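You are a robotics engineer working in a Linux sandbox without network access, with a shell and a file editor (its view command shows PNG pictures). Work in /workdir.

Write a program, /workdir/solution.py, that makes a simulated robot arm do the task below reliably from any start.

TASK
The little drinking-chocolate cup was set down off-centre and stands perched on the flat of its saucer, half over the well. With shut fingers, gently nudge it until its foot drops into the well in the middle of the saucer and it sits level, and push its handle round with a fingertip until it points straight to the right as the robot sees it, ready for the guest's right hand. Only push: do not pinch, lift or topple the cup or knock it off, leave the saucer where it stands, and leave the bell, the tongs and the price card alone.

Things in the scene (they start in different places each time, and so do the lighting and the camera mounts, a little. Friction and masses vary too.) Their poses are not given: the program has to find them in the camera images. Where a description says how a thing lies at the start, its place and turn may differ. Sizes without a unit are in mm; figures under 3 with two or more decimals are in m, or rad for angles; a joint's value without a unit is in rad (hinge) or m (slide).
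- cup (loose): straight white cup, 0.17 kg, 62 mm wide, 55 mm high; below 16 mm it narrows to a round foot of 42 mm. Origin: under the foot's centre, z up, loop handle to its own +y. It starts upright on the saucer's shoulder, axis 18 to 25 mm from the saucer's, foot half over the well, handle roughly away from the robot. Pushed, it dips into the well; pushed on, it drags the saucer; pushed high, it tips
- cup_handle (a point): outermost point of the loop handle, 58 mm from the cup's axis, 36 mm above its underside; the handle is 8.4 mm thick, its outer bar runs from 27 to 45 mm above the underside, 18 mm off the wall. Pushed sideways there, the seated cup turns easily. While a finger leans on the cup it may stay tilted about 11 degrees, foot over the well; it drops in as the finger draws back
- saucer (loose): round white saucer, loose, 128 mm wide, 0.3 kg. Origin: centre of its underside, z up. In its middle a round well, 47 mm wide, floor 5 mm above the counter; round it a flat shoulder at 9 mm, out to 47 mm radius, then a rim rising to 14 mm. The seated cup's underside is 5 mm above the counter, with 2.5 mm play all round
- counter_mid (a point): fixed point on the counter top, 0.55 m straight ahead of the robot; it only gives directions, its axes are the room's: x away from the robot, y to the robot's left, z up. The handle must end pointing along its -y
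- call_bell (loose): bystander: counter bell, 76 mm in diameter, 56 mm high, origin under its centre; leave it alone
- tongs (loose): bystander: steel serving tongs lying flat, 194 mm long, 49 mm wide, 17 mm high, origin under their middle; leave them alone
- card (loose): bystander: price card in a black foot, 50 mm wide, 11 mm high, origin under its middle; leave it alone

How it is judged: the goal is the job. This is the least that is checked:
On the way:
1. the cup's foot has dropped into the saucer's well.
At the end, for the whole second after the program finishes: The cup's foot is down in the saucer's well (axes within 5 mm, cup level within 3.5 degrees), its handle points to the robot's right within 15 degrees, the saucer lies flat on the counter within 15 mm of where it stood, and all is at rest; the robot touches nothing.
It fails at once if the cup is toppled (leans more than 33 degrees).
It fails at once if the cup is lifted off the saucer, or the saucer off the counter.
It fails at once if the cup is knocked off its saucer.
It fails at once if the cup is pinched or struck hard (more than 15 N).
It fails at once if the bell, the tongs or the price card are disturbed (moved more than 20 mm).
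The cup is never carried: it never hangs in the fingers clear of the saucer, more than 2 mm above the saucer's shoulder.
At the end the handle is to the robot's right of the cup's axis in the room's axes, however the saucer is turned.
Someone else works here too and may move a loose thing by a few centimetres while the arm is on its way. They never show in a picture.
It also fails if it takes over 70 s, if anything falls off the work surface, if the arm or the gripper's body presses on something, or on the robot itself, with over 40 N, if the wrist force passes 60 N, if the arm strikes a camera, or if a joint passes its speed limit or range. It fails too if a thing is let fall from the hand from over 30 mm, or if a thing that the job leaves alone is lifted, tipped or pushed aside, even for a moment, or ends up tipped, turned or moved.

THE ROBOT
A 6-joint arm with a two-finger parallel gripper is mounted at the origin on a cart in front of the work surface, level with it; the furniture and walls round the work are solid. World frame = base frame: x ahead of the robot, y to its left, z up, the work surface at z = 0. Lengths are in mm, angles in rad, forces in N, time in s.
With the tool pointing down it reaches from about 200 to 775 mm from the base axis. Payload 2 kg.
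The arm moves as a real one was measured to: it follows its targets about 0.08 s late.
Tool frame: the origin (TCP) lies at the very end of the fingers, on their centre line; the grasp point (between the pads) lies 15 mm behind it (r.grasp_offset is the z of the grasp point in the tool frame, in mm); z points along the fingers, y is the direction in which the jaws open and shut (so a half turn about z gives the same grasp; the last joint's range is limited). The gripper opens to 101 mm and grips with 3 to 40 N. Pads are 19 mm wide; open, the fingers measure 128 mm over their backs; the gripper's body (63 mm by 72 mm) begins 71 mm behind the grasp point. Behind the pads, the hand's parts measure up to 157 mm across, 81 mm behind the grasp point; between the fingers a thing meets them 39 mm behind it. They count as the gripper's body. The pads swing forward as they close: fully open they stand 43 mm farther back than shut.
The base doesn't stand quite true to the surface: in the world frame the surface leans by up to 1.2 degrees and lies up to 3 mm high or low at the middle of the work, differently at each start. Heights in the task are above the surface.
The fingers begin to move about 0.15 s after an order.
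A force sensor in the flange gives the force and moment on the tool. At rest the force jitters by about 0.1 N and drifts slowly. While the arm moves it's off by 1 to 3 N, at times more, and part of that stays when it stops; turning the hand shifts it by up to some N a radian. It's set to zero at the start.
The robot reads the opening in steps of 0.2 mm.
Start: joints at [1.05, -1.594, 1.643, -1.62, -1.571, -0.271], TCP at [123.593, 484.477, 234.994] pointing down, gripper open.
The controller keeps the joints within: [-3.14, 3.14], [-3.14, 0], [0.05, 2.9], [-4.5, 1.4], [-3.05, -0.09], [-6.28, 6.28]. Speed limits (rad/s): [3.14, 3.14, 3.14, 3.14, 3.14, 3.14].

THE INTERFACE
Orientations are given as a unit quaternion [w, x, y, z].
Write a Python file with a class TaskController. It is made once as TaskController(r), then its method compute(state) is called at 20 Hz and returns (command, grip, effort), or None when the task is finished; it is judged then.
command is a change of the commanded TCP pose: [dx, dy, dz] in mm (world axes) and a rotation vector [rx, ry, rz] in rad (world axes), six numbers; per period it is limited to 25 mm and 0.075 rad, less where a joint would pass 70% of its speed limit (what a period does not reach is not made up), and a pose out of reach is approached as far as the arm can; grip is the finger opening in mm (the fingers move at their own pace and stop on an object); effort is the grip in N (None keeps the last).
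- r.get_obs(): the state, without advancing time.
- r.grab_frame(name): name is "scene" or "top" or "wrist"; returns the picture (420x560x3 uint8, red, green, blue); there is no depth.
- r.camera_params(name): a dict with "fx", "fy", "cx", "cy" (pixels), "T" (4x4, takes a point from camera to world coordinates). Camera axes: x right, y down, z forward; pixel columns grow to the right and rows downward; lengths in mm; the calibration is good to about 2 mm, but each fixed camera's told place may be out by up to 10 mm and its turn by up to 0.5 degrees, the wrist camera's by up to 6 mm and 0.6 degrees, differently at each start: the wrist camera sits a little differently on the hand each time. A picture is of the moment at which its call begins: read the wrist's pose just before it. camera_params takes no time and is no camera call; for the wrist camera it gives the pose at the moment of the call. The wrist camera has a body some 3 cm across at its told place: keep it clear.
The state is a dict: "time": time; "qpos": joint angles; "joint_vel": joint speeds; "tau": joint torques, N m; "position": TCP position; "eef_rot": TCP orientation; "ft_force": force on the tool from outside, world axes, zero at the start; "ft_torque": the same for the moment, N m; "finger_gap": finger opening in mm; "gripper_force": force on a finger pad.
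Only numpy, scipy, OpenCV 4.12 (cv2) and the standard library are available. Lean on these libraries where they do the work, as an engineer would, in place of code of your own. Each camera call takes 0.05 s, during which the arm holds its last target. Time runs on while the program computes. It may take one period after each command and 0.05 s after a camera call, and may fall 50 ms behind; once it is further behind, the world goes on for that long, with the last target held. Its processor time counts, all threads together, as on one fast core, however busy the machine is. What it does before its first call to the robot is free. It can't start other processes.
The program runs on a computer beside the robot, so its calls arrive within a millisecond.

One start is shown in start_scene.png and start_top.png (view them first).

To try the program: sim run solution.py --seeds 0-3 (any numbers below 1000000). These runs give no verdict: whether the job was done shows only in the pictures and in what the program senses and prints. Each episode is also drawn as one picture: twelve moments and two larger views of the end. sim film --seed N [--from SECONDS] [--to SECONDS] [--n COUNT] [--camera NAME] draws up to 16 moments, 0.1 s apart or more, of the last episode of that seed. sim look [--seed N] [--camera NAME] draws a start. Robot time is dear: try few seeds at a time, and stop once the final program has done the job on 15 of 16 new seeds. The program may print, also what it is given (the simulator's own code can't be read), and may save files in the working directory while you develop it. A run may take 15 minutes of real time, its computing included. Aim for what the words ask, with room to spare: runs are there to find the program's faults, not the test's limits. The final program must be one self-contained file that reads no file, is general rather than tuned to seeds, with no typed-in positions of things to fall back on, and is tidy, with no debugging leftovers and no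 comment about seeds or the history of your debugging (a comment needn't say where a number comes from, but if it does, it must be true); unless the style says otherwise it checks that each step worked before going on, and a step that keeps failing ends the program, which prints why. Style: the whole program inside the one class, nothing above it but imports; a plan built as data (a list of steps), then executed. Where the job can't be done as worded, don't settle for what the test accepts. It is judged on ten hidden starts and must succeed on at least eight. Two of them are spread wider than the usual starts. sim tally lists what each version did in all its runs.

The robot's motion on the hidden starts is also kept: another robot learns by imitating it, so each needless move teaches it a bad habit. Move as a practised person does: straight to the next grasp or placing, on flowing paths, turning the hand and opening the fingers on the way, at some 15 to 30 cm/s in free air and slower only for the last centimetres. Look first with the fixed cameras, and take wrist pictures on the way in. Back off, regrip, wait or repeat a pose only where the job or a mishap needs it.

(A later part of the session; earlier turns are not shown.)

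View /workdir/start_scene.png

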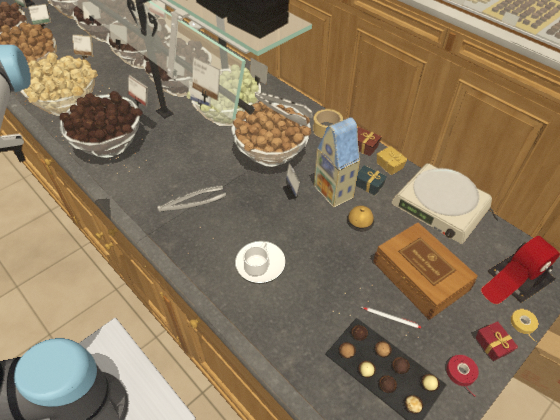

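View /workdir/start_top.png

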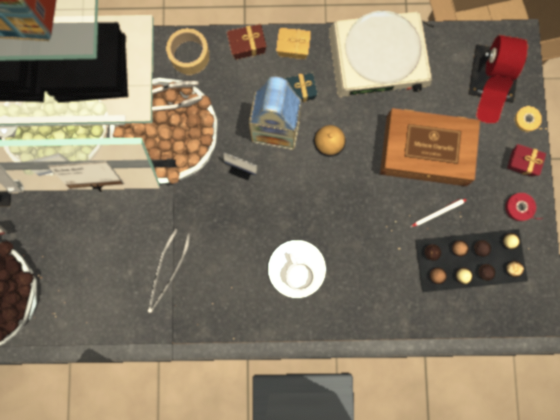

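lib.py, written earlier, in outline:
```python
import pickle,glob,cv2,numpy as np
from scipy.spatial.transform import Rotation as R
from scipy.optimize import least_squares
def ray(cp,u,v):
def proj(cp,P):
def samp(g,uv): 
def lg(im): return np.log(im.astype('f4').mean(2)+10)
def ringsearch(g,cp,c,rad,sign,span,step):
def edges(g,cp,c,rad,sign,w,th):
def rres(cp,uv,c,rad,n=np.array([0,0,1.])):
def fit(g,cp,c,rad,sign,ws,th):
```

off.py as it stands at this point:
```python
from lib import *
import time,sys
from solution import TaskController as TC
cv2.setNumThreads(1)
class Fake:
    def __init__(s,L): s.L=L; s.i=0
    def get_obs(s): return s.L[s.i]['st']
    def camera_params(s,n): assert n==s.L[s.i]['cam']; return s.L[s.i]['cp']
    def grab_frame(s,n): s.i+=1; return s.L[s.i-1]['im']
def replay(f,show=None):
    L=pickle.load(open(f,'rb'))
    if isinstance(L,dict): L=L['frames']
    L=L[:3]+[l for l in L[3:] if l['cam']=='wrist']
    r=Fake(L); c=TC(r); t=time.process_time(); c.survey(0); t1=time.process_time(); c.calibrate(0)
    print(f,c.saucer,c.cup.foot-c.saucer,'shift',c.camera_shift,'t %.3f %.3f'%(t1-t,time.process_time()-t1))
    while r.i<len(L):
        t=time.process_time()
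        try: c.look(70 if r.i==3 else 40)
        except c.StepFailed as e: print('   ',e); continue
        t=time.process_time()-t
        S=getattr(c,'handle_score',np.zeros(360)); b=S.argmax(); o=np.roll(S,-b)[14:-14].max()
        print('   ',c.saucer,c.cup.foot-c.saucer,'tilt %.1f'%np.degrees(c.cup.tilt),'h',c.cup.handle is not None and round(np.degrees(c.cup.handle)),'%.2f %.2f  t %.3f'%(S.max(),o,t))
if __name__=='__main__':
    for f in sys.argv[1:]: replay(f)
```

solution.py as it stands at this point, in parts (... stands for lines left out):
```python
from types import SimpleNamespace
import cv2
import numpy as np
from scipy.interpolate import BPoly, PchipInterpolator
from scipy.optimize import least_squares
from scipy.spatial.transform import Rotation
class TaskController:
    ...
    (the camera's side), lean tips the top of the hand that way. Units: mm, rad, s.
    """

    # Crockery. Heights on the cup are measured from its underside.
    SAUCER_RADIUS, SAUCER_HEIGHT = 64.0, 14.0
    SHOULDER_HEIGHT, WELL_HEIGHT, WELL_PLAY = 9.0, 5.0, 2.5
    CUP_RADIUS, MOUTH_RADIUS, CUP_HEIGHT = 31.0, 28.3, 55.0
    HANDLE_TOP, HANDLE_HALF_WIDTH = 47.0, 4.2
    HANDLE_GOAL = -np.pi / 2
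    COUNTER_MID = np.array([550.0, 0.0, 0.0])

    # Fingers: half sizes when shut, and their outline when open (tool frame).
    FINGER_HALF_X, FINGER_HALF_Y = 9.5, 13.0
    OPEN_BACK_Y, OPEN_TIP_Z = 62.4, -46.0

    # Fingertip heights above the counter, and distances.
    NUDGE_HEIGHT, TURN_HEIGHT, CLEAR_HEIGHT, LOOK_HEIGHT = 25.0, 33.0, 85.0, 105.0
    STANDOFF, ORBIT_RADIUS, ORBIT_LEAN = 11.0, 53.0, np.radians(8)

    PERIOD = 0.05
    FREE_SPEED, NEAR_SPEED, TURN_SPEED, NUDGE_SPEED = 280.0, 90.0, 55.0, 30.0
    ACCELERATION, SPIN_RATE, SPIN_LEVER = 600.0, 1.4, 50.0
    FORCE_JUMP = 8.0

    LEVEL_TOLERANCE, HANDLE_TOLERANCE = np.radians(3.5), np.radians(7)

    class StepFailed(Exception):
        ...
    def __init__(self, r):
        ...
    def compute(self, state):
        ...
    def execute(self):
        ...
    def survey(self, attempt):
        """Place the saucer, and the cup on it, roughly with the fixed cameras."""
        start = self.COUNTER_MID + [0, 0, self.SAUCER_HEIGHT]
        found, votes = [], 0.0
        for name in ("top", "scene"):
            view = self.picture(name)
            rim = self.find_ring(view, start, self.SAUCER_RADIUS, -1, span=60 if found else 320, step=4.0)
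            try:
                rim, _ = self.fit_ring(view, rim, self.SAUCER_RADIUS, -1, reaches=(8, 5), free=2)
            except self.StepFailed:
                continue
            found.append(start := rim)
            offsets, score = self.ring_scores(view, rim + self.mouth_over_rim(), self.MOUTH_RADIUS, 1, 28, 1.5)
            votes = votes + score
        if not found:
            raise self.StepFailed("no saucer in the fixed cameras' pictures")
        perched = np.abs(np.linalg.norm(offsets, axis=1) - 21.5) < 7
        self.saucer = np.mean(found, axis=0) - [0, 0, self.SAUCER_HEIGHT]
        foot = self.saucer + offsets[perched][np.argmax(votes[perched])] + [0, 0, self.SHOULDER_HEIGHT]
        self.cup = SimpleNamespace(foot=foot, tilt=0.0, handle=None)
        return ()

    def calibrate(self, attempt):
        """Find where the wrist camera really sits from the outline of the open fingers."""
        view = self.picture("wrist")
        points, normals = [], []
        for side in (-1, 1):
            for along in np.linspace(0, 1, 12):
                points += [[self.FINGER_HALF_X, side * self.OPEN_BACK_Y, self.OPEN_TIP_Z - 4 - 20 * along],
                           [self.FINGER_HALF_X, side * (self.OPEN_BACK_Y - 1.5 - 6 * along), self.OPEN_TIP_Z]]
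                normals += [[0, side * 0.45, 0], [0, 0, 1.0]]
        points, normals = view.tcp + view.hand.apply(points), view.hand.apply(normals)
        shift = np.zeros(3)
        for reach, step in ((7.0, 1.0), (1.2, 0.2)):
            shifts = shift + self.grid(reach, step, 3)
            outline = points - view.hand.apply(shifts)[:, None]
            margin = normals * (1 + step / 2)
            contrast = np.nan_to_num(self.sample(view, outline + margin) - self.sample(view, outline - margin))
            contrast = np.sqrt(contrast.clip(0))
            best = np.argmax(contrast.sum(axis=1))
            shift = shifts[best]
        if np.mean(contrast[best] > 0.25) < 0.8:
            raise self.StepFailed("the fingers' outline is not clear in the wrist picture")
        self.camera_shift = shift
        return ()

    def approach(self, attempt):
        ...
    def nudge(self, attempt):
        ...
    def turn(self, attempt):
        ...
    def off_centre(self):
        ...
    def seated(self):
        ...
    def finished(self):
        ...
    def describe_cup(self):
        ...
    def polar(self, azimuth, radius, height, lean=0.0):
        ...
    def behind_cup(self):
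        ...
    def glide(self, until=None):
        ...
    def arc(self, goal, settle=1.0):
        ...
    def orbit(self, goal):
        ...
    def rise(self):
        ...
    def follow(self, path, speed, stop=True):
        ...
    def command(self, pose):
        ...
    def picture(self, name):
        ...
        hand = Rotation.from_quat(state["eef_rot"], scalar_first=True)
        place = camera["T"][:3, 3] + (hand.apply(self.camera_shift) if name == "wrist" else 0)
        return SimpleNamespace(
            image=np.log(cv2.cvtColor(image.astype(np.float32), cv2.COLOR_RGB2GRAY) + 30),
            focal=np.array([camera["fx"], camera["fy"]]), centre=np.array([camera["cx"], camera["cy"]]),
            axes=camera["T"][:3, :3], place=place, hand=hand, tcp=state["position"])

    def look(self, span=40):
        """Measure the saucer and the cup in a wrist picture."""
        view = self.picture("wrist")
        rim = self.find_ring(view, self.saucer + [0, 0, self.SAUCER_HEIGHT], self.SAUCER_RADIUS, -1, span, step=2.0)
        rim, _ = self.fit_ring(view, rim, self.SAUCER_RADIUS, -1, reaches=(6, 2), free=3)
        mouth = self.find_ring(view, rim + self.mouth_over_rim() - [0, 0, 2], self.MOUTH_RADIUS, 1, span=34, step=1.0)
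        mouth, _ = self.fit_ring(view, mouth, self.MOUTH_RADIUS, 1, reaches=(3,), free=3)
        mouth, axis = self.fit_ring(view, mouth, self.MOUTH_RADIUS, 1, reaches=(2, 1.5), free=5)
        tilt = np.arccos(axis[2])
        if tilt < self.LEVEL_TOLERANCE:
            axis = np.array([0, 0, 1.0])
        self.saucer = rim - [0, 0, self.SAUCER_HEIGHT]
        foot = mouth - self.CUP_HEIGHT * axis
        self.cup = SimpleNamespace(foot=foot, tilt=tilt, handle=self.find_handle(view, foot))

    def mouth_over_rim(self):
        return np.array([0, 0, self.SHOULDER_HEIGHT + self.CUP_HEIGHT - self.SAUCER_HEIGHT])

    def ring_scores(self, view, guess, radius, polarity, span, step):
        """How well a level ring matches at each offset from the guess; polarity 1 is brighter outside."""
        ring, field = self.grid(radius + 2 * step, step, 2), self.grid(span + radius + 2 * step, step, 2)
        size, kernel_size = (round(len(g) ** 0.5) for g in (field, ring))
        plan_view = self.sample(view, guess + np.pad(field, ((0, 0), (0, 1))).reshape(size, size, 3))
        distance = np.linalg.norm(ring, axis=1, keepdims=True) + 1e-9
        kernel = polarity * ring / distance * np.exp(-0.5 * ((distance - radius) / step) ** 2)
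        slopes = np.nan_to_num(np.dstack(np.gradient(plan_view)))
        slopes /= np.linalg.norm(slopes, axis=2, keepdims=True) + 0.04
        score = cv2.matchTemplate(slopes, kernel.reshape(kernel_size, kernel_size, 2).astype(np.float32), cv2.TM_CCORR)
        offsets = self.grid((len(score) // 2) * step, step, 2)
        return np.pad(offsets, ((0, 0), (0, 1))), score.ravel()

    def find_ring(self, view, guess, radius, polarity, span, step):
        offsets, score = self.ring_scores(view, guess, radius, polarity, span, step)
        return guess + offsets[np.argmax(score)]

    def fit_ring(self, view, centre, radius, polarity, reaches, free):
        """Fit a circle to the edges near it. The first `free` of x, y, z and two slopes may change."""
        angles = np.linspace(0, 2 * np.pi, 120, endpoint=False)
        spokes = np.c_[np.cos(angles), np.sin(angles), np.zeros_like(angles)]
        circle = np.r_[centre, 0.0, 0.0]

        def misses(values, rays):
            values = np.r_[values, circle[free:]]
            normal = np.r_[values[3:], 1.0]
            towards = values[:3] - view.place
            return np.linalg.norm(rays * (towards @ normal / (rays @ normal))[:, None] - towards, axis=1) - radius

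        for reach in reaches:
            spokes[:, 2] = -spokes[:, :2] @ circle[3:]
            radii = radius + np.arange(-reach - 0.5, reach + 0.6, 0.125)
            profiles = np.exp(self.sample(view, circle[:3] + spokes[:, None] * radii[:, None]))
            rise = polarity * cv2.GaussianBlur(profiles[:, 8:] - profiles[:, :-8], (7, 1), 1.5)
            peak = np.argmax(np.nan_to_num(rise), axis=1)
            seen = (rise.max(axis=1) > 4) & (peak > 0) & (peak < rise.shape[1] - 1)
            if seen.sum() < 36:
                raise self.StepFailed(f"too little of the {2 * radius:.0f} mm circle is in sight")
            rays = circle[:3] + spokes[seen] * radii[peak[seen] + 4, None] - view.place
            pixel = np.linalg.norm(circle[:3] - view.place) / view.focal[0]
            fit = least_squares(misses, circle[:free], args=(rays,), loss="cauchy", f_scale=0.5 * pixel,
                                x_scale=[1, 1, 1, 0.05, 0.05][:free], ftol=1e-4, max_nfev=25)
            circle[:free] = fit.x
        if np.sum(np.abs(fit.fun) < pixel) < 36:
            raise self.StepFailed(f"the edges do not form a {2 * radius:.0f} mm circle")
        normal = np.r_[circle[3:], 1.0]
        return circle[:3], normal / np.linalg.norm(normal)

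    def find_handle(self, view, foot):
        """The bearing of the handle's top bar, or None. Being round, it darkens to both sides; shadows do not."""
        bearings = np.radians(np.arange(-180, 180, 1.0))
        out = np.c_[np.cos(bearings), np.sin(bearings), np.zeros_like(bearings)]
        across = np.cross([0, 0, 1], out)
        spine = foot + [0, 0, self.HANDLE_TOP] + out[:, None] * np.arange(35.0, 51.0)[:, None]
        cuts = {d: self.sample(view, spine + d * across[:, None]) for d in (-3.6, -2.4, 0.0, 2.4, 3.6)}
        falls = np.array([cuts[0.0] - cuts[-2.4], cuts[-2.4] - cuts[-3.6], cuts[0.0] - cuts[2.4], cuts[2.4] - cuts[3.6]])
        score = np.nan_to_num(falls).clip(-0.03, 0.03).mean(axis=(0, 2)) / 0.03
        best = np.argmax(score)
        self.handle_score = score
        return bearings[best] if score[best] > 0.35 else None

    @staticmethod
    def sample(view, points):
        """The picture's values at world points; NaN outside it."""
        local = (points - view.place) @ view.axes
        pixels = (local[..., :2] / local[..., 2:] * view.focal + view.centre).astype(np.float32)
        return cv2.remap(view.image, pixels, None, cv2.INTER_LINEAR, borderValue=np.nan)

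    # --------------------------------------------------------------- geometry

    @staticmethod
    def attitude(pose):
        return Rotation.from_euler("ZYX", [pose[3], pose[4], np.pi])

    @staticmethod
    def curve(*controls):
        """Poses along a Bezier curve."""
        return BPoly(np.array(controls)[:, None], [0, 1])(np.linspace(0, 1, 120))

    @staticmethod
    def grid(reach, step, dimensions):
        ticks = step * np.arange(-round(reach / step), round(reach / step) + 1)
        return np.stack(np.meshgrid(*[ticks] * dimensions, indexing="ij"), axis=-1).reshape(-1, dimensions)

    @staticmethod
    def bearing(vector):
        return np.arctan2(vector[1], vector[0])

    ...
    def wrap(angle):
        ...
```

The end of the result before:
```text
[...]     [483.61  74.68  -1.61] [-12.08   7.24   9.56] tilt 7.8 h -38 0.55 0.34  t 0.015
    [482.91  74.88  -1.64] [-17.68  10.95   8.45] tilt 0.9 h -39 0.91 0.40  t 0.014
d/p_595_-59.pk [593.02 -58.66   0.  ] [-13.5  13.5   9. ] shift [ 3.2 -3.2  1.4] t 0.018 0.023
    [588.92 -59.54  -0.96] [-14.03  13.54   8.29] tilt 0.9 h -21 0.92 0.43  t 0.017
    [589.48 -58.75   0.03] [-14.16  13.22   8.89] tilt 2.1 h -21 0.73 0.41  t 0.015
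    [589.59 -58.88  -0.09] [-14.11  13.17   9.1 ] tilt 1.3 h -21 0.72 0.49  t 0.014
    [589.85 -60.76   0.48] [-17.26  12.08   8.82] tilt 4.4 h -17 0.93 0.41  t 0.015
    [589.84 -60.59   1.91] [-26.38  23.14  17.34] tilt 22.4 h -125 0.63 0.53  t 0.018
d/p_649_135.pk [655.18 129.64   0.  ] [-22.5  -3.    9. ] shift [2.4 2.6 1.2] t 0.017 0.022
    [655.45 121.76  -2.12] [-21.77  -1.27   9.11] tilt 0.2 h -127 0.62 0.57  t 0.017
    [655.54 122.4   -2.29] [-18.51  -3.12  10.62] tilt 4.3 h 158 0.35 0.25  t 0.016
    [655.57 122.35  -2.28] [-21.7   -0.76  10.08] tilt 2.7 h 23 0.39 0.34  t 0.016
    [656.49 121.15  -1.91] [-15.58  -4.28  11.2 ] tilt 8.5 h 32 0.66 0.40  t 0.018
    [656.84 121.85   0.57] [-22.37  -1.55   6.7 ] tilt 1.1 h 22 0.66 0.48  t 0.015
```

```bash
cd /workdir; cat > mkdev.sh <<'E'
cat solution.py > dev.py
cat >> dev.py <<'X'

import pickle
_Base=TaskController
class _Rec:
    def __init__(s,r): s.r=r; s.frames=[]
    def get_obs(s): return s.r.get_obs()
    def camera_params(s,n): return s.r.camera_params(n)
    def grab_frame(s,n):
        st=s.r.get_obs(); cp=s.r.camera_params(n); im=s.r.grab_frame(n); s.frames.append(dict(cam=n,st=st,cp=cp,im=im)); return im
class TaskController(_Base):
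    def __init__(s,r):
        s.log=[]; super().__init__(_Rec(r)); np.set_printoptions(precision=1,suppress=True)
    def survey(s,a):
        o=super().survey(a); s.tag='%d_%d'%tuple(s.saucer[:2]); print('survey',s.tag,s.cup.foot-s.saucer); return o
    def look(s,*a,**k):
        super().look(*a,**k)
        print('t %.2f'%s.r.frames[-1]['st']['time'],s.saucer,s.cup.foot-s.saucer,'tilt %.1f'%np.degrees(s.cup.tilt),'h',None if s.cup.handle is None else round(np.degrees(s.cup.handle)))
    def compute(s,st):
        o=super().compute(st); s.log.append((st,s.pose.copy()))
        if o is None:
            s.r.grab_frame('top'); s.r.grab_frame('scene')
            pickle.dump(dict(frames=s.r.frames,log=s.log),open('d/r_%s.pk'%s.tag,'wb'))
        return o
X
cat extra.py >> dev.py 2>/dev/null
E
cat > extra.py <<'E'
    def seated(s):
        return s.cup.foot[2]-s.saucer[2]<7.5 and s.off_centre()<12
    def finished(s): return s.pose[2]>70
    def follow(s,path,speed,stop=True):
        yield from super().follow(path,speed,stop)
        if np.isscalar(speed) and speed==s.NUDGE_SPEED:
            yield s.command(s.pose); yield s.command(s.pose)
            s.r.grab_frame('wrist')
E
sh mkdev.sh; sim run dev.py --seeds 2-4
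```

```text
seed 2: ran (12.4 s)
  peaks (forces smoothed over 0.04 s; joint_speed as a share of its limit): {'wrist_N': 1.77, 'joint_speed': 0.44}
  printed:
    survey 484_81 [-18.   10.5   9. ]
    t 2.10 [480.5  72.3  -1.6] [-17.3  10.8   7.8] tilt 0.5 h -154
    t 3.15 [480.6  74.1  -1.7] [-16.9  10.8   9.8] tilt 1.5 h -38
    t 5.20 [480.3  75.   -1.4] [0.2 6.3 9.3] tilt 9.8 h -44
    nudge the cup into the well, try 1 of 4: the foot is 6.3 mm off centre and 9.3 mm above the counter, the cup leans 9.8 degrees, the handle is at -44 degrees
    t 5.25 [480.3  75.1  -1.3] [-1.5  5.   8.6] tilt 9.3 h -41
    t 7.50 [481.   74.6  -1.4] [ 6.8 -0.1  6.8] tilt 4.5 h -43
    t 10.95 [484.3  75.2  -1.3] [-1.7 -2.5  5.3] tilt 0.9 h -95
    Done: the cup is seated, its handle at -95 degrees.
seed 3: ran (11.6 s)
  peaks (forces smoothed over 0.04 s; joint_speed as a share of its limit): {'wrist_N': 2.4, 'joint_speed': 0.44}
  printed:
    survey 461_161 [-19.5   3.    9. ]
    come down behind the cup, try 1 of 3: too little of the 57 mm circle is in sight
    t 2.70 [461.6 167.9  -5.7] [-22.5   6.7   8. ] tilt 4.7 h -33
    t 4.25 [462.2 167.5  -6.7] [-26.6   7.3   9.2] tilt 8.7 h -31
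    t 6.45 [463.2 167.9  -6.6] [-6.2  1.6  4.8] tilt 9.3 h -35
    t 10.15 [464.2 166.2  -6. ] [  5.6 -12.3   5.6] tilt 15.4 h -84
    Done: the cup is seated, its handle at -84 degrees.
seed 4: ran (10.4 s)
  peaks (forces smoothed over 0.04 s; joint_speed as a share of its limit): {'wrist_N': 2.33, 'joint_speed': 0.22}
  printed:
    survey 586_14 [-18.   6.   9.]
    come down behind the cup, try 1 of 3: too little of the 57 mm circle is in sight
    t 3.30 [591.9  10.8   3.6] [-26.3   6.5   7.1] tilt 8.8 h -28
    t 4.75 [592.2  10.7   2.8] [-18.1   6.9   8.1] tilt 1.4 h -177
    come down behind the cup, try 2 of 3: the cup is not where it was seen
    t 6.55 [591.9  10.9   3.6] [-25.4   6.    6.9] tilt 7.8 h -28
    t 8.05 [592.2  10.7   2.8] [-18.1   6.9   8.1] tilt 1.6 h -35
    come down behind the cup, try 3 of 3: the cup is not where it was seen
    Stopped: could not come down behind the cup.
seed 2 drawn, picture: /workdir/pics/film_7_2.png
seed 3 drawn, picture: /workdir/pics/film_7_3.png
seed 4 drawn, picture: /workdir/pics/film_7_4.png
3 run
```

```bash
cd /workdir; cat > sheet.py <<'E'
from lib import *
import sys
rows=[]
for f in sys.argv[1:]:
    F=[l for l in pickle.load(open(f,'rb'))['frames'][3:] if l['cam']=='wrist'][:8]
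    r=[l['im'][:300,170:450].copy() for l in F]
    for a,l in zip(r,F): cv2.putText(a,'%.2f'%l['st']['time'],(2,290),0,.6,(255,0,0),2)
    r+=[r[0]*0]*(8-len(r)); rows.append(np.hstack(r))
cv2.imwrite('m.png',np.vstack(rows)[...,::-1])
E
python3 sheet.py d/r_*
```

View /workdir/m.png

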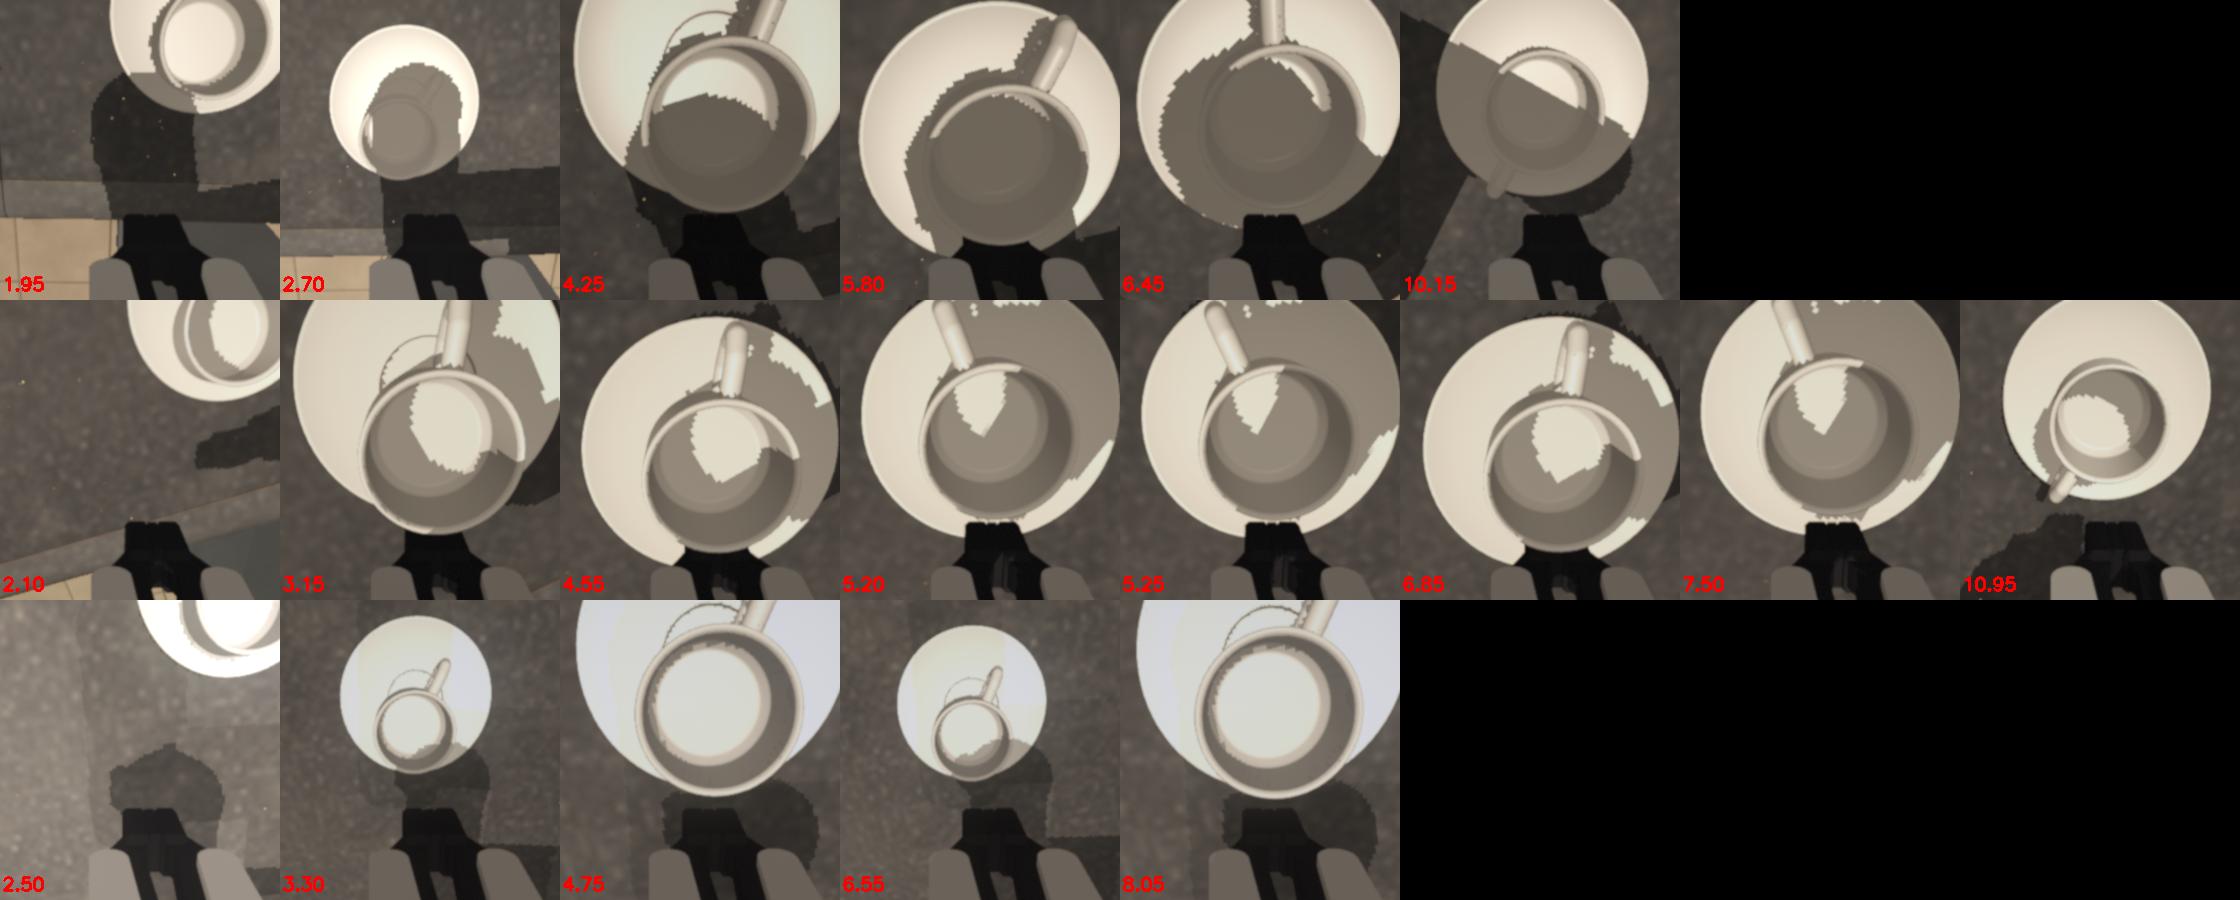

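```bash
cd /workdir; cat > t4.py <<'E'
from lib import *
out=[]
for f,idx in (('461_161',(2,3,4,5)),('484_81',(2,3,6,7))):
    F=[l for l in pickle.load(open(f'd/r_{f}.pk','rb'))['frames'][3:] if l['cam']=='wrist']
    r=[];r2=[]
    for i in idx:
        g=np.log(F[i]['im'][20:260,200:440].astype('f4').mean(2)+30)
        b=cv2.GaussianBlur(g,(0,0),1.); gx,gy=np.gradient(b); m=np.hypot(gx,gy)
        hsv=np.dstack([np.arctan2(gy,gx)/np.pi*90%180,0*m+200,255*m/(m+.006)]).astype('u1')
        r2.append(cv2.cvtColor(hsv,cv2.COLOR_HSV2BGR))
        md=np.median(g[80:180,70:170]); r.append(cv2.cvtColor((128+127*np.tanh((g-md)*7)).astype('u1'),cv2.COLOR_GRAY2BGR))
    out+=[np.hstack(r),np.hstack(r2)]
cv2.imwrite('m.png',cv2.resize(np.vstack(out),None,fx=2,fy=2,interpolation=cv2.INTER_CUBIC))
E
python3 t4.py
```

View /workdir/m.png

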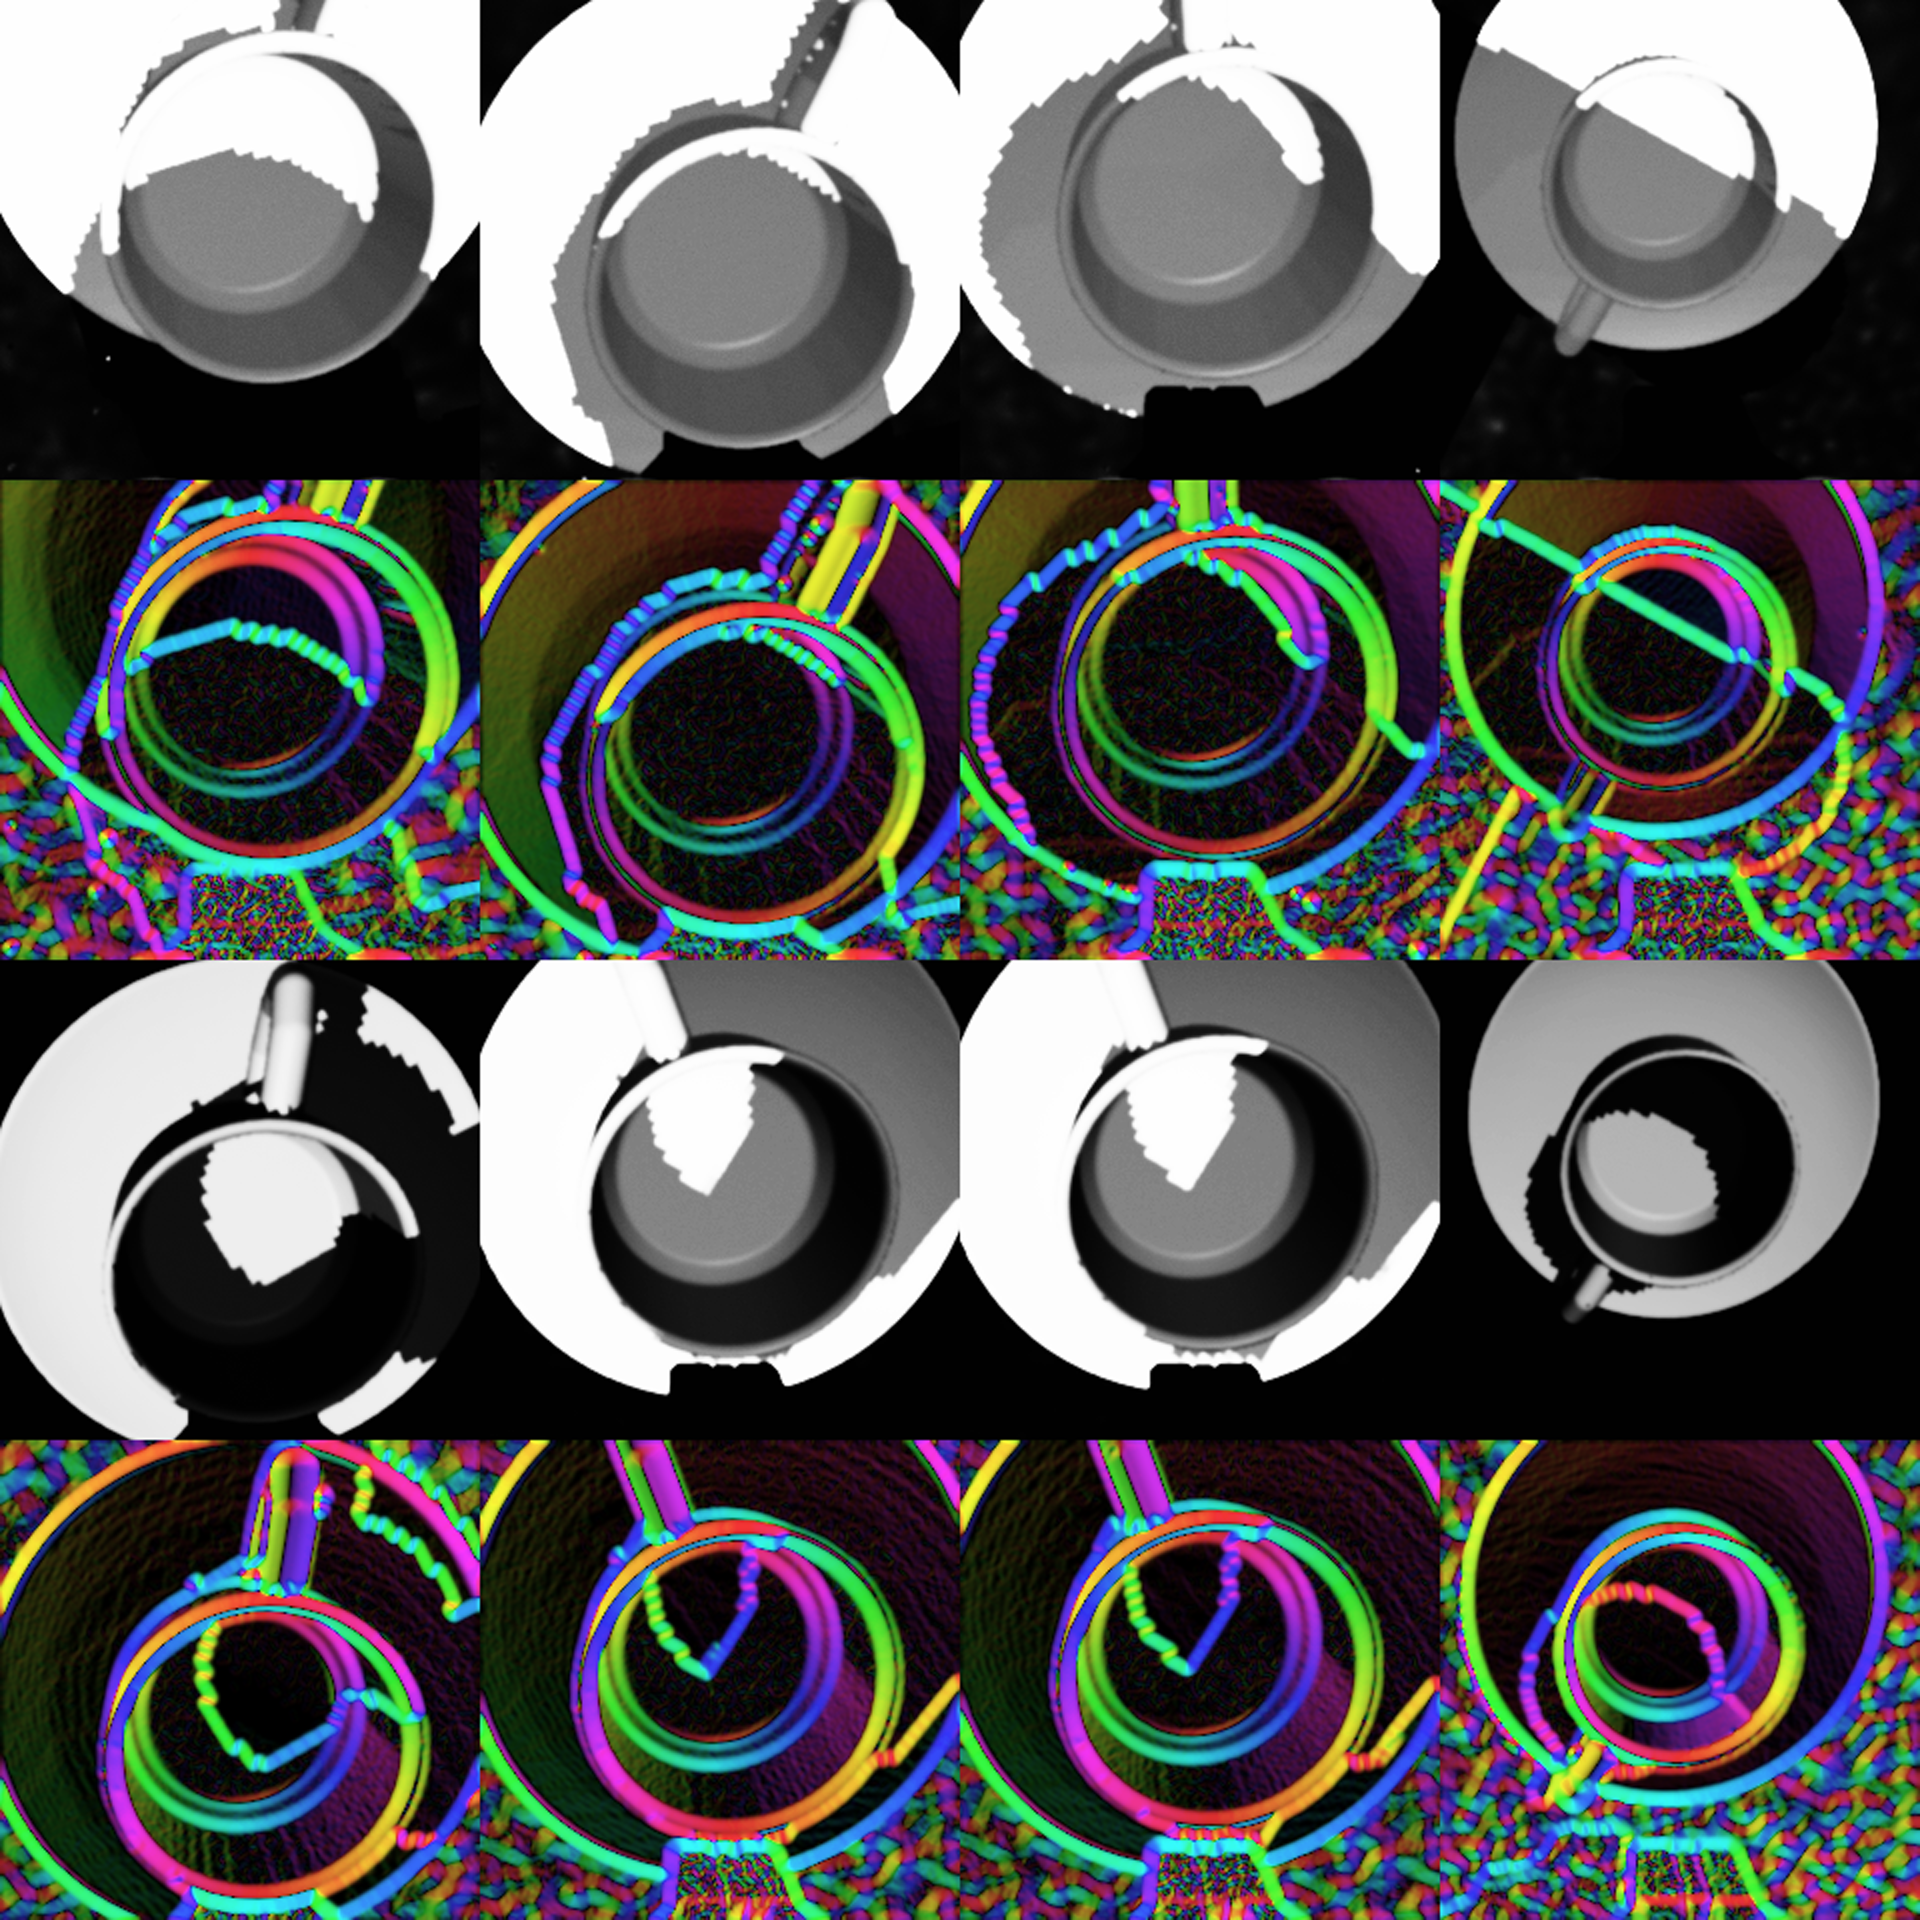

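```bash
cd /workdir; python3 - <<'E'
s=open('solution.py').read()
a=s.index("    def look(self"); b=s.index("    @staticmethod\n    def sample")
s=s[:a]+'''    def look(self, span=40):
        """Measure the saucer and the cup in a wrist picture."""
        view = self.picture("wrist")
        rim = self.find_ring(view, self.saucer + self.SAUCER_HEIGHT * self.UP, self.SAUCER_RADIUS, -1, span, step=2.0)
        rim = self.fit_ring(view, rim, self.SAUCER_RADIUS, -1, reaches=(6, 2))
        mouth = self.find_ring(view, rim + (self.MOUTH_OVER_RIM - 2) * self.UP, self.MOUTH_RADIUS, 1, span=34, step=1.0)
        mouth = self.fit_ring(view, mouth, self.MOUTH_RADIUS, 1, reaches=(3, 1.5))

        # The cup's axis runs from its mouth to the two edges of the bevel round its floor.
        score = 0.0
        for radius, depth in self.BEVEL_EDGES:
            offsets, ring_score = self.ring_scores(view, mouth - depth * self.UP, radius, -1, span=10, step=0.4)
            score = score + ring_score
        axis = self.BEVEL_EDGES[0][1] * self.UP - offsets[np.argmax(score)]
        axis /= np.linalg.norm(axis)
        foot = mouth - self.CUP_HEIGHT * axis
        self.saucer = rim - self.SAUCER_HEIGHT * self.UP
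        self.cup = SimpleNamespace(foot=foot, tilt=np.arccos(axis[2]), handle=self.find_handle(view, foot, axis))

    def ring_scores(self, view, guess, radius, polarity, span, step):
        """How well a level ring matches at each offset from the guess; polarity 1 is brighter outside.

        Mainly the direction of the gradient counts, so that faint edges hold their own beside shadows.
        """
        margin = round(radius / step) + 2
        offsets, ring, field = (self.grid(n, step, 2) for n in (round(span / step), margin, round(span / step) + margin))
        plan_view = self.sample(view, guess + np.pad(field, ((0, 0), (0, 0), (0, 1))))
        slopes = np.nan_to_num(np.dstack(np.gradient(plan_view, step)))
        slopes /= np.linalg.norm(slopes, axis=2, keepdims=True) + self.FAINT_SLOPE
        distance = np.linalg.norm(ring, axis=2, keepdims=True) + 1e-9
        kernel = polarity * ring / distance * np.exp(-0.5 * ((distance - radius) / step) ** 2)
        score = cv2.matchTemplate(slopes.astype(np.float32), kernel.astype(np.float32), cv2.TM_CCORR)
        return np.pad(offsets.reshape(-1, 2), ((0, 0), (0, 1))), score.ravel()

    def find_ring(self, view, guess, radius, polarity, span, step):
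        offsets, score = self.ring_scores(view, guess, radius, polarity, span, step)
        return guess + offsets[np.argmax(score)]

    def fit_ring(self, view, centre, radius, polarity, reaches, keep_height=False):
        """The centre of the level circle that fits the edges near it, searched within each reach in turn."""
        angles = np.linspace(0, 2 * np.pi, 120, endpoint=False)
        spokes = np.c_[np.cos(angles), np.sin(angles), np.zeros_like(angles)]
        pixel = np.linalg.norm(centre - view.place) / view.focal[0]
        centre, free = centre.copy(), 2 if keep_height else 3

        def misses(values, rays):
            towards = np.r_[values, centre[free:]] - view.place
            return np.linalg.norm(rays * towards[2] / rays[:, 2:] - towards, axis=1) - radius

        for reach in reaches:
            radii = radius + np.arange(-reach - 0.5, reach + 0.6, 0.125)
            profiles = np.exp(self.sample(view, centre + spokes[:, None] * radii[:, None]))
            rise = polarity * cv2.GaussianBlur(profiles[:, 8:] - profiles[:, :-8], (7, 1), 1.5)
            peak = np.argmax(np.nan_to_num(rise), axis=1)
            seen = (rise.max(axis=1) > 1.5) & (peak > 0) & (peak < rise.shape[1] - 1)
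            if seen.sum() < len(spokes) / 3:
                raise self.StepFailed(f"too little of the {2 * radius:.0f} mm circle is in sight")
            rays = centre + spokes[seen] * radii[peak[seen] + 4, None] - view.place
            fit = least_squares(misses, centre[:free], args=(rays,), loss="cauchy", f_scale=pixel / 2, ftol=1e-4)
            centre[:free] = fit.x
        if np.sum(np.abs(fit.fun) < pixel) < len(spokes) / 3:
            raise self.StepFailed(f"the edges do not form a {2 * radius:.0f} mm circle")
        return centre

    def find_handle(self, view, foot, axis):
        """The bearing of the handle's top bar, or None. Being round, it is shaded across its whole width."""
        bearings = np.radians(np.arange(-180, 180, 1.0))
        out = np.c_[np.cos(bearings), np.sin(bearings), np.zeros_like(bearings)]
        along, across = np.meshgrid(np.arange(35.0, 52.0), np.arange(-4.0, 4.5), indexing="ij")
        points = (foot + self.HANDLE_TOP * axis + along.reshape(-1, 1) * out[:, None]
                  + across.reshape(-1, 1) * np.cross(self.UP, out)[:, None])
        strips = self.sample(view, points).reshape(-1, *along.shape)
        lengthwise, crosswise = np.nan_to_num(np.gradient(strips, axis=(1, 2)))
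        strength = np.hypot(lengthwise, crosswise) + self.FAINT_SLOPE
        parallel = (np.abs(crosswise) - np.abs(lengthwise)) / strength
        rounded = -np.sign(across) * crosswise / strength
        score = (parallel + rounded).mean(axis=(1, 2))
        self.handle_score = score
        return bearings[np.argmax(score)] if score.max() > 0.3 else None

'''+s[b:]
s=s.replace('''    def grid(reach, step, dimensions):
        ticks = step * np.arange(-round(reach / step), round(reach / step) + 1)
        return np.stack(np.meshgrid(*[ticks] * dimensions, indexing="ij"), axis=-1).reshape(-1, dimensions)''','''    def grid(count, step, dimensions):
        """A lattice reaching `count` steps each way from the origin."""
        ticks = step * np.arange(-count, count + 1)
        return np.stack(np.meshgrid(*[ticks] * dimensions, indexing="ij"), axis=-1)''')
s=s.replace('''        for reach, step in ((7.0, 1.0), (1.2, 0.2)):
            shifts = shift + self.grid(reach, step, 3)''','''        for count, step in ((8, 1.0), (6, 0.2)):
            shifts = shift + self.grid(count, step, 3).reshape(-1, 3)''')
s=s.replace("rim, _ = self.fit_ring(view, rim, self.SAUCER_RADIUS, -1, reaches=(8, 5), free=2)","rim = self.fit_ring(view, rim, self.SAUCER_RADIUS, -1, reaches=(8, 5), keep_height=True)")
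s=s.replace("rim + self.mouth_over_rim()","rim + self.MOUTH_OVER_RIM * self.UP")
s=s.replace("    HANDLE_TOP, HANDLE","    MOUTH_OVER_RIM = SHOULDER_HEIGHT + CUP_HEIGHT - SAUCER_HEIGHT\n    BEVEL_EDGES = ((28.3, 39.0), (24.3, 42.0))  # inside the cup: radius, depth below the mouth\n    HANDLE_TOP, HANDLE")
s=s.replace("    PERIOD = 0.05\n","    UP = np.array([0.0, 0.0, 1.0])\n    FAINT_SLOPE = 0.008  # log brightness per mm\n\n    PERIOD = 0.05\n")
open('solution.py','w').write(s)
E
sed -i "s/for l in L\[3:\] if/for l in L[3:] if/" off.py
OMP_NUM_THREADS=1 python3 off.py d/p_* d/r_*
cat > t5.py <<'E'
from off import *
tot={}
for f in glob.glob('d/*.pk'):
    L=pickle.load(open(f,'rb'))
    if isinstance(L,dict): L=L['frames']
    L=L[:3]+[l for l in L[3:] if l['cam']=='wrist']
    r=Fake(L); c=TC(r); c.survey(0); c.calibrate(0)
    while r.i<len(L):
        try: c.look(70)
        except c.StepFailed as e: continue
        if c.off_centre()<15 or c.cup.tilt>.05: continue
        r.i-=1; v=c.picture('wrist'); a=np.radians(np.arange(360.)); e=np.c_[np.cos(a),np.sin(a),0*a]
        m=c.cup.foot+[0,0,55]; rs=np.arange(20,32,.2); S=[]
        for d in np.arange(34,52):
            G=np.gradient(c.sample(v,m-[0,0,d]+e[:,None]*rs[:,None]),.2,axis=1); S.append(np.nanmean(-G/(abs(G)+.02),0))
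        tot[f,r.i]=np.array(S)
S=np.mean(list(tot.values()),0)
for d,s in zip(range(34,52),S): print(d,[(round(rs[i],1),round(float(s[i]),2)) for i in range(1,len(s)-1) if s[i]>s[i-1] and s[i]>s[i+1]])
E
python3 t5.py | sed 's/np.float64//g'
```

```text
d/p_490_78.pk [484.04  81.52   0.  ] [-16.5  10.5   9. ] shift [ 5.  -1.8 -1. ] t 0.022 0.034
    [481.39  72.36  -0.12] [-17.53   7.72   6.28] tilt 2.3 h -38 1.24 0.25  t 0.030
    [481.36  72.87  -1.51] [-19.04   9.4    8.47] tilt 2.5 h -38 1.41 0.24  t 0.028
    [481.29  73.27  -1.77] [-18.94  10.01   8.94] tilt 2.1 h -38 1.38 0.30  t 0.029
    [483.6   74.67  -1.62] [-17.91   9.85   8.64] tilt 1.2 h -38 1.30 0.23  t 0.028
    [482.93  74.91  -1.53] [-18.39   8.44   7.74] tilt 2.4 h -38 1.16 0.36  t 0.027
d/p_595_-59.pk [593.02 -58.66   0.  ] [-13.5  13.5   9. ] shift [ 3.2 -3.2  1.4] t 0.019 0.028
    [588.92 -59.54  -0.96] [-14.06  11.21   8.41] tilt 2.3 h -21 1.21 0.47  t 0.031
    [589.48 -58.75   0.05] [-15.18  13.19   8.54] tilt 1.2 h -21 1.13 0.18  t 0.029
    [589.59 -58.88  -0.1 ] [-15.17  13.73   8.83] tilt 1.3 h -21 1.12 0.27  t 0.028
    [589.85 -60.75   0.48] [-14.41  13.97   8.42] tilt 0.6 h -21 1.38 0.26  t 0.027
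    [589.84 -60.58   1.91] [-19.76  10.38  -0.1 ] tilt 18.9 h -40 0.55 0.45  t 0.028
d/p_649_135.pk [655.17 129.64   0.  ] [-21.  -3.   9.] shift [2.4 2.6 1.2] t 0.019 0.028
    [655.45 121.75  -2.12] [-22.91  -3.47   9.23] tilt 2.6 h 24 0.92 0.31  t 0.030
    [655.54 122.4   -2.29] [-23.89  -3.17  10.57] tilt 3.3 h 25 0.57 0.18  t 0.028
    [655.58 122.35  -2.28] [-24.35  -3.1   10.54] tilt 3.8 h 25 0.56 0.24  t 0.028
    [656.49 121.16  -1.91] [-22.66  -3.02  10.47] tilt 3.0 h 24 1.27 0.16  t 0.029
    [656.86 121.85   0.63] [-25.09  -4.72   7.53] tilt 4.6 h 24 1.01 0.36  t 0.029
d/r_461_161.pk [461.19 161.03   0.  ] [-19.5   3.    9. ] shift [-0.2 -1.6  2. ] t 0.019 0.027
    the edges do not form a 57 mm circle
    [461.59 167.92  -5.74] [-19.72   6.17   9.79] tilt 1.9 h -34 0.82 0.33  t 0.029
    [462.23 167.53  -6.69] [-20.01   5.22   8.68] tilt 1.3 h -34 0.80 0.36  t 0.029
    [463.02 167.49  -6.52] [ 1.1  -1.1   4.57] tilt 0.6 h -38 1.39 0.36  t 0.030
    [463.23 167.87  -6.63] [ 1.12 -0.09  4.89] tilt 1.3 h -38 1.01 0.39  t 0.029
    [464.14 166.22  -5.92] [-1.58 -1.94  5.76] tilt 1.9 h -92 0.74 0.32  t 0.030
d/r_484_81.pk [484.04  81.52   0.  ] [-16.5  10.5   9. ] shift [ 5.  -1.8 -1. ] t 0.019 0.026
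    [480.5   72.32  -1.61] [-17.72   9.88   8.5 ] tilt 1.3 h False 0.03 0.00  t 0.032
    [480.63  74.13  -1.74] [-18.6   10.86   9.2 ] tilt 1.8 h -39 1.36 0.45  t 0.030
    [480.81  74.43  -1.38] [ 0.16 -0.68  4.87] tilt 3.0 h -38 1.41 0.34  t 0.030
    [480.31  74.99  -1.38] [ 1.95 -0.6   8.33] tilt 2.1 h -38 1.38 0.45  t 0.030
    [480.3   75.09  -1.34] [-3.02  2.76 12.1 ] tilt 8.7 h -38 1.22 0.58  t 0.032
    [481.5   73.97  -1.35] [ 0.23 -0.67  4.93] tilt 3.0 h -38 1.40 0.32  t 0.028
    [481.02  74.58  -1.39] [ 1.43 -0.46  5.61] tilt 2.5 h -38 1.39 0.31  t 0.030
    [484.29  75.16  -1.28] [ 0.56 -4.25  5.08] tilt 2.9 h -96 1.26 0.04  t 0.029
d/r_586_14.pk [586.47  14.45   0.  ] [-18.   6.   9.] shift [-0.6 -1.6 -5.2] t 0.021 0.030
    the edges do not form a 57 mm circle
    [591.87  10.84   3.58] [-19.56   6.79   9.18] tilt 1.8 h -34 1.35 0.34  t 0.028
    [592.24  10.69   2.82] [-20.46   6.35   8.43] tilt 2.4 h -34 0.60 0.33  t 0.028
    [591.94  10.94   3.65] [-20.03   6.68   9.34] tilt 2.3 h -34 1.38 0.28  t 0.028
    [592.22  10.71   2.84] [-20.43   6.34   8.42] tilt 2.4 h -34 0.72 0.35  t 0.028
34 [((26.0), 0.57)]
35 [((26.0), 0.55)]
36 [((26.0), 0.52), ((27.6), 0.54)]
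37 [((26.0), 0.48), ((27.8), 0.56)]
38 [((24.2), 0.47), ((27.8), 0.57)]
39 [((20.2), 0.09), ((24.2), 0.49), ((28.2), 0.57)]
40 [((24.2), 0.51), ((28.4), 0.58)]
41 [((24.2), 0.53), ((28.6), 0.59)]
42 [((24.4), 0.55), ((28.6), 0.58)]
43 [((24.4), 0.57), ((28.6), 0.57)]
44 [((20.2), 0.08), ((24.6), 0.57), ((28.8), 0.55)]
45 [((24.8), 0.58), ((28.8), 0.52)]
46 [((21.0), 0.08), ((24.8), 0.57), ((29.0), 0.48)]
47 [((20.2), 0.08), ((24.8), 0.55), ((29.0), 0.44)]
48 [((20.2), 0.08), ((25.2), 0.52), ((29.0), 0.41)]
49 [((20.2), 0.08), ((25.4), 0.5), ((29.0), 0.38)]
50 [((25.6), 0.48), ((29.0), 0.35)]
51 [((25.6), 0.47), ((29.0), 0.33)]
```

```bash
cd /workdir; sed -i 's/mouth = self.fit_ring(view, mouth, self.MOUTH_RADIUS, 1, reaches=(3, 1.5))/mouth = self.fit_ring(view, mouth, self.MOUTH_RADIUS, 1, reaches=(1.6, 1.2))/' solution.py
cat > t6.py <<'E'
from off import *
Ls=[]
for f in sorted(glob.glob('d/*.pk')):
    L=pickle.load(open(f,'rb'))
    if isinstance(L,dict): L=L['frames']
    Ls.append((f,L[:3]+[l for l in L[3:] if l['cam']=='wrist']))
def run(be,pr=False):
  TC.BEVEL_EDGES=be; X=[];Y=[]
  for f,L in Ls:
    r=Fake(L); c=TC(r); c.survey(0); c.calibrate(0); ax=[]
    fh=c.find_handle; c.find_handle=lambda v,f,a:ax.append((v,a))
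    while r.i<len(L):
        try: c.look(70)
        except c.StepFailed as e: continue
        v,a=ax[-1]; d=v.place-c.cup.foot-55*a; d=d[:2]/d[2]
        if pr: print(f,d,np.degrees(a[:2]),c.cup.foot+55*a-c.saucer)
        if c.cup.tilt<.12: X.append(d);Y.append(np.degrees(a[:2]))
  X=np.array(X);Y=np.array(Y); n=np.linalg.norm(X,axis=1); rad=(X*Y).sum(1)/n
  print(be,'radial fit',np.polyfit(n,rad,1),'rms',np.sqrt((Y**2).sum(1).mean()),'max',np.linalg.norm(Y,axis=1).max(),len(Y))
run(((28.3,39),(24.3,42)),True)
for be in (((28.3,39),),((24.3,42),),((28.5,41),(24.7,45)),((28.0,37),(24.2,40)),((28.0,39),(24,43)),((27.6,35),(23.8,39))): run(be)
E
python3 t6.py
```

```text
d/p_490_78.pk [-0.    0.51] [0.   2.35] [-17.52  10.    61.28]
d/p_490_78.pk [0.09 0.07] [1.76 1.76] [-17.34  11.11  63.46]
d/p_490_78.pk [0.14 0.08] [1.76 1.17] [-17.23  11.16  63.99]
d/p_490_78.pk [0.01 0.09] [0.   1.18] [-17.91  10.98  63.63]
d/p_490_78.pk [0.26 0.48] [0.59 2.35] [-17.82  10.7   62.7 ]
d/p_595_-59.pk [-0.03  0.49] [0.   2.35] [-14.08  13.54  63.51]
d/p_595_-59.pk [0.06 0.04] [1.18 0.  ] [-14.06  13.17  63.62]
d/p_595_-59.pk [0.1  0.05] [ 1.17 -0.59] [-14.03  13.17  63.86]
d/p_595_-59.pk [-0.02  0.06] [0.59 0.  ] [-13.85  13.96  63.44]
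d/p_595_-59.pk [0.2  0.39] [12.23 13.9 ] [-8.05 23.69 51.98]
d/p_649_135.pk [-0.04  0.57] [1.17 2.35] [-21.76  -1.33  64.03]
d/p_649_135.pk [0.04 0.14] [2.35 2.35] [-21.65  -0.92  65.54]
d/p_649_135.pk [0.07 0.17] [2.35 2.35] [-21.55  -0.87  65.35]
d/p_649_135.pk [-0.01  0.19] [0.59 2.93] [-22.09  -0.21  65.37]
d/p_649_135.pk [0.24 0.59] [2.93 3.51] [-22.31  -1.42  62.27]
d/r_461_161.pk [0.21 0.03] [ 1.76 -0.59] [-18.03   5.61  64.78]
d/r_461_161.pk [0.22 0.1 ] [1.17 0.59] [-18.86   5.78  63.65]
d/r_461_161.pk [0.33 0.08] [-0.59 -0.59] [ 1.77 -1.16 61.35]
d/r_461_161.pk [ 0.28 -0.07] [ 0.59 -1.17] [ 1.7  -1.23 59.79]
d/r_461_161.pk [-0.18  0.15] [-1.76  0.59] [-3.23 -1.35 60.65]
d/r_484_81.pk [0.03 0.33] [0.59 1.17] [-17.16  10.98  63.46]
d/r_484_81.pk [ 0.29 -0.01] [1.76 0.  ] [-16.92  10.85  64.1 ]
d/r_484_81.pk [ 0.35 -0.05] [ 2.93 -0.59] [ 2.98 -1.27 59.81]
d/r_484_81.pk [ 0.26 -0.18] [ 2.35 -2.35] [ 3.21 -2.09 60.4 ]
d/r_484_81.pk [ 0.25 -0.21] [ 2.35 -2.35] [ 3.27 -2.18 60.47]
d/r_484_81.pk [ 0.35 -0.04] [2.93 0.  ] [ 3.02 -1.22 59.84]
d/r_484_81.pk [ 0.25 -0.17] [ 1.76 -1.76] [ 3.21 -2.02 60.32]
d/r_484_81.pk [-0.21  0.16] [-2.35  1.76] [-1.67 -2.58 59.96]
d/r_586_14.pk [0.2  0.04] [1.76 0.  ] [-17.87   6.8   64.2 ]
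d/r_586_14.pk [0.17 0.1 ] [2.35 0.59] [-18.21   6.9   63.41]
d/r_586_14.pk [0.22 0.02] [2.35 0.  ] [-17.76   6.68  64.37]
d/r_586_14.pk [0.18 0.1 ] [2.35 0.59] [-18.17   6.89  63.42]
((28.3, 39), (24.3, 42)) radial fit [2.8 1.3] rms 2.4219197977456095 max 4.575030446656635 31
((28.3, 39),) radial fit [3.31 1.37] rms 2.707048821358954 max 5.035586622463058 30
((24.3, 42),) radial fit [6.8  0.12] rms 2.005756396937437 max 3.925664913392705 24
((28.5, 41), (24.7, 45)) radial fit [5.7  1.21] rms 3.137030773682785 max 6.334320594467237 31
((28.0, 37), (24.2, 40)) radial fit [0.21 1.44] rms 1.9787929818181882 max 3.4973998134573354 31
((28.0, 39), (24, 43)) radial fit [5.26 0.88] rms 2.7024180020531583 max 5.518099007283447 31
((27.6, 35), (23.8, 39)) radial fit [-0.43  1.11] rms 1.6327349994786924 max 2.9245770998877885 31
```

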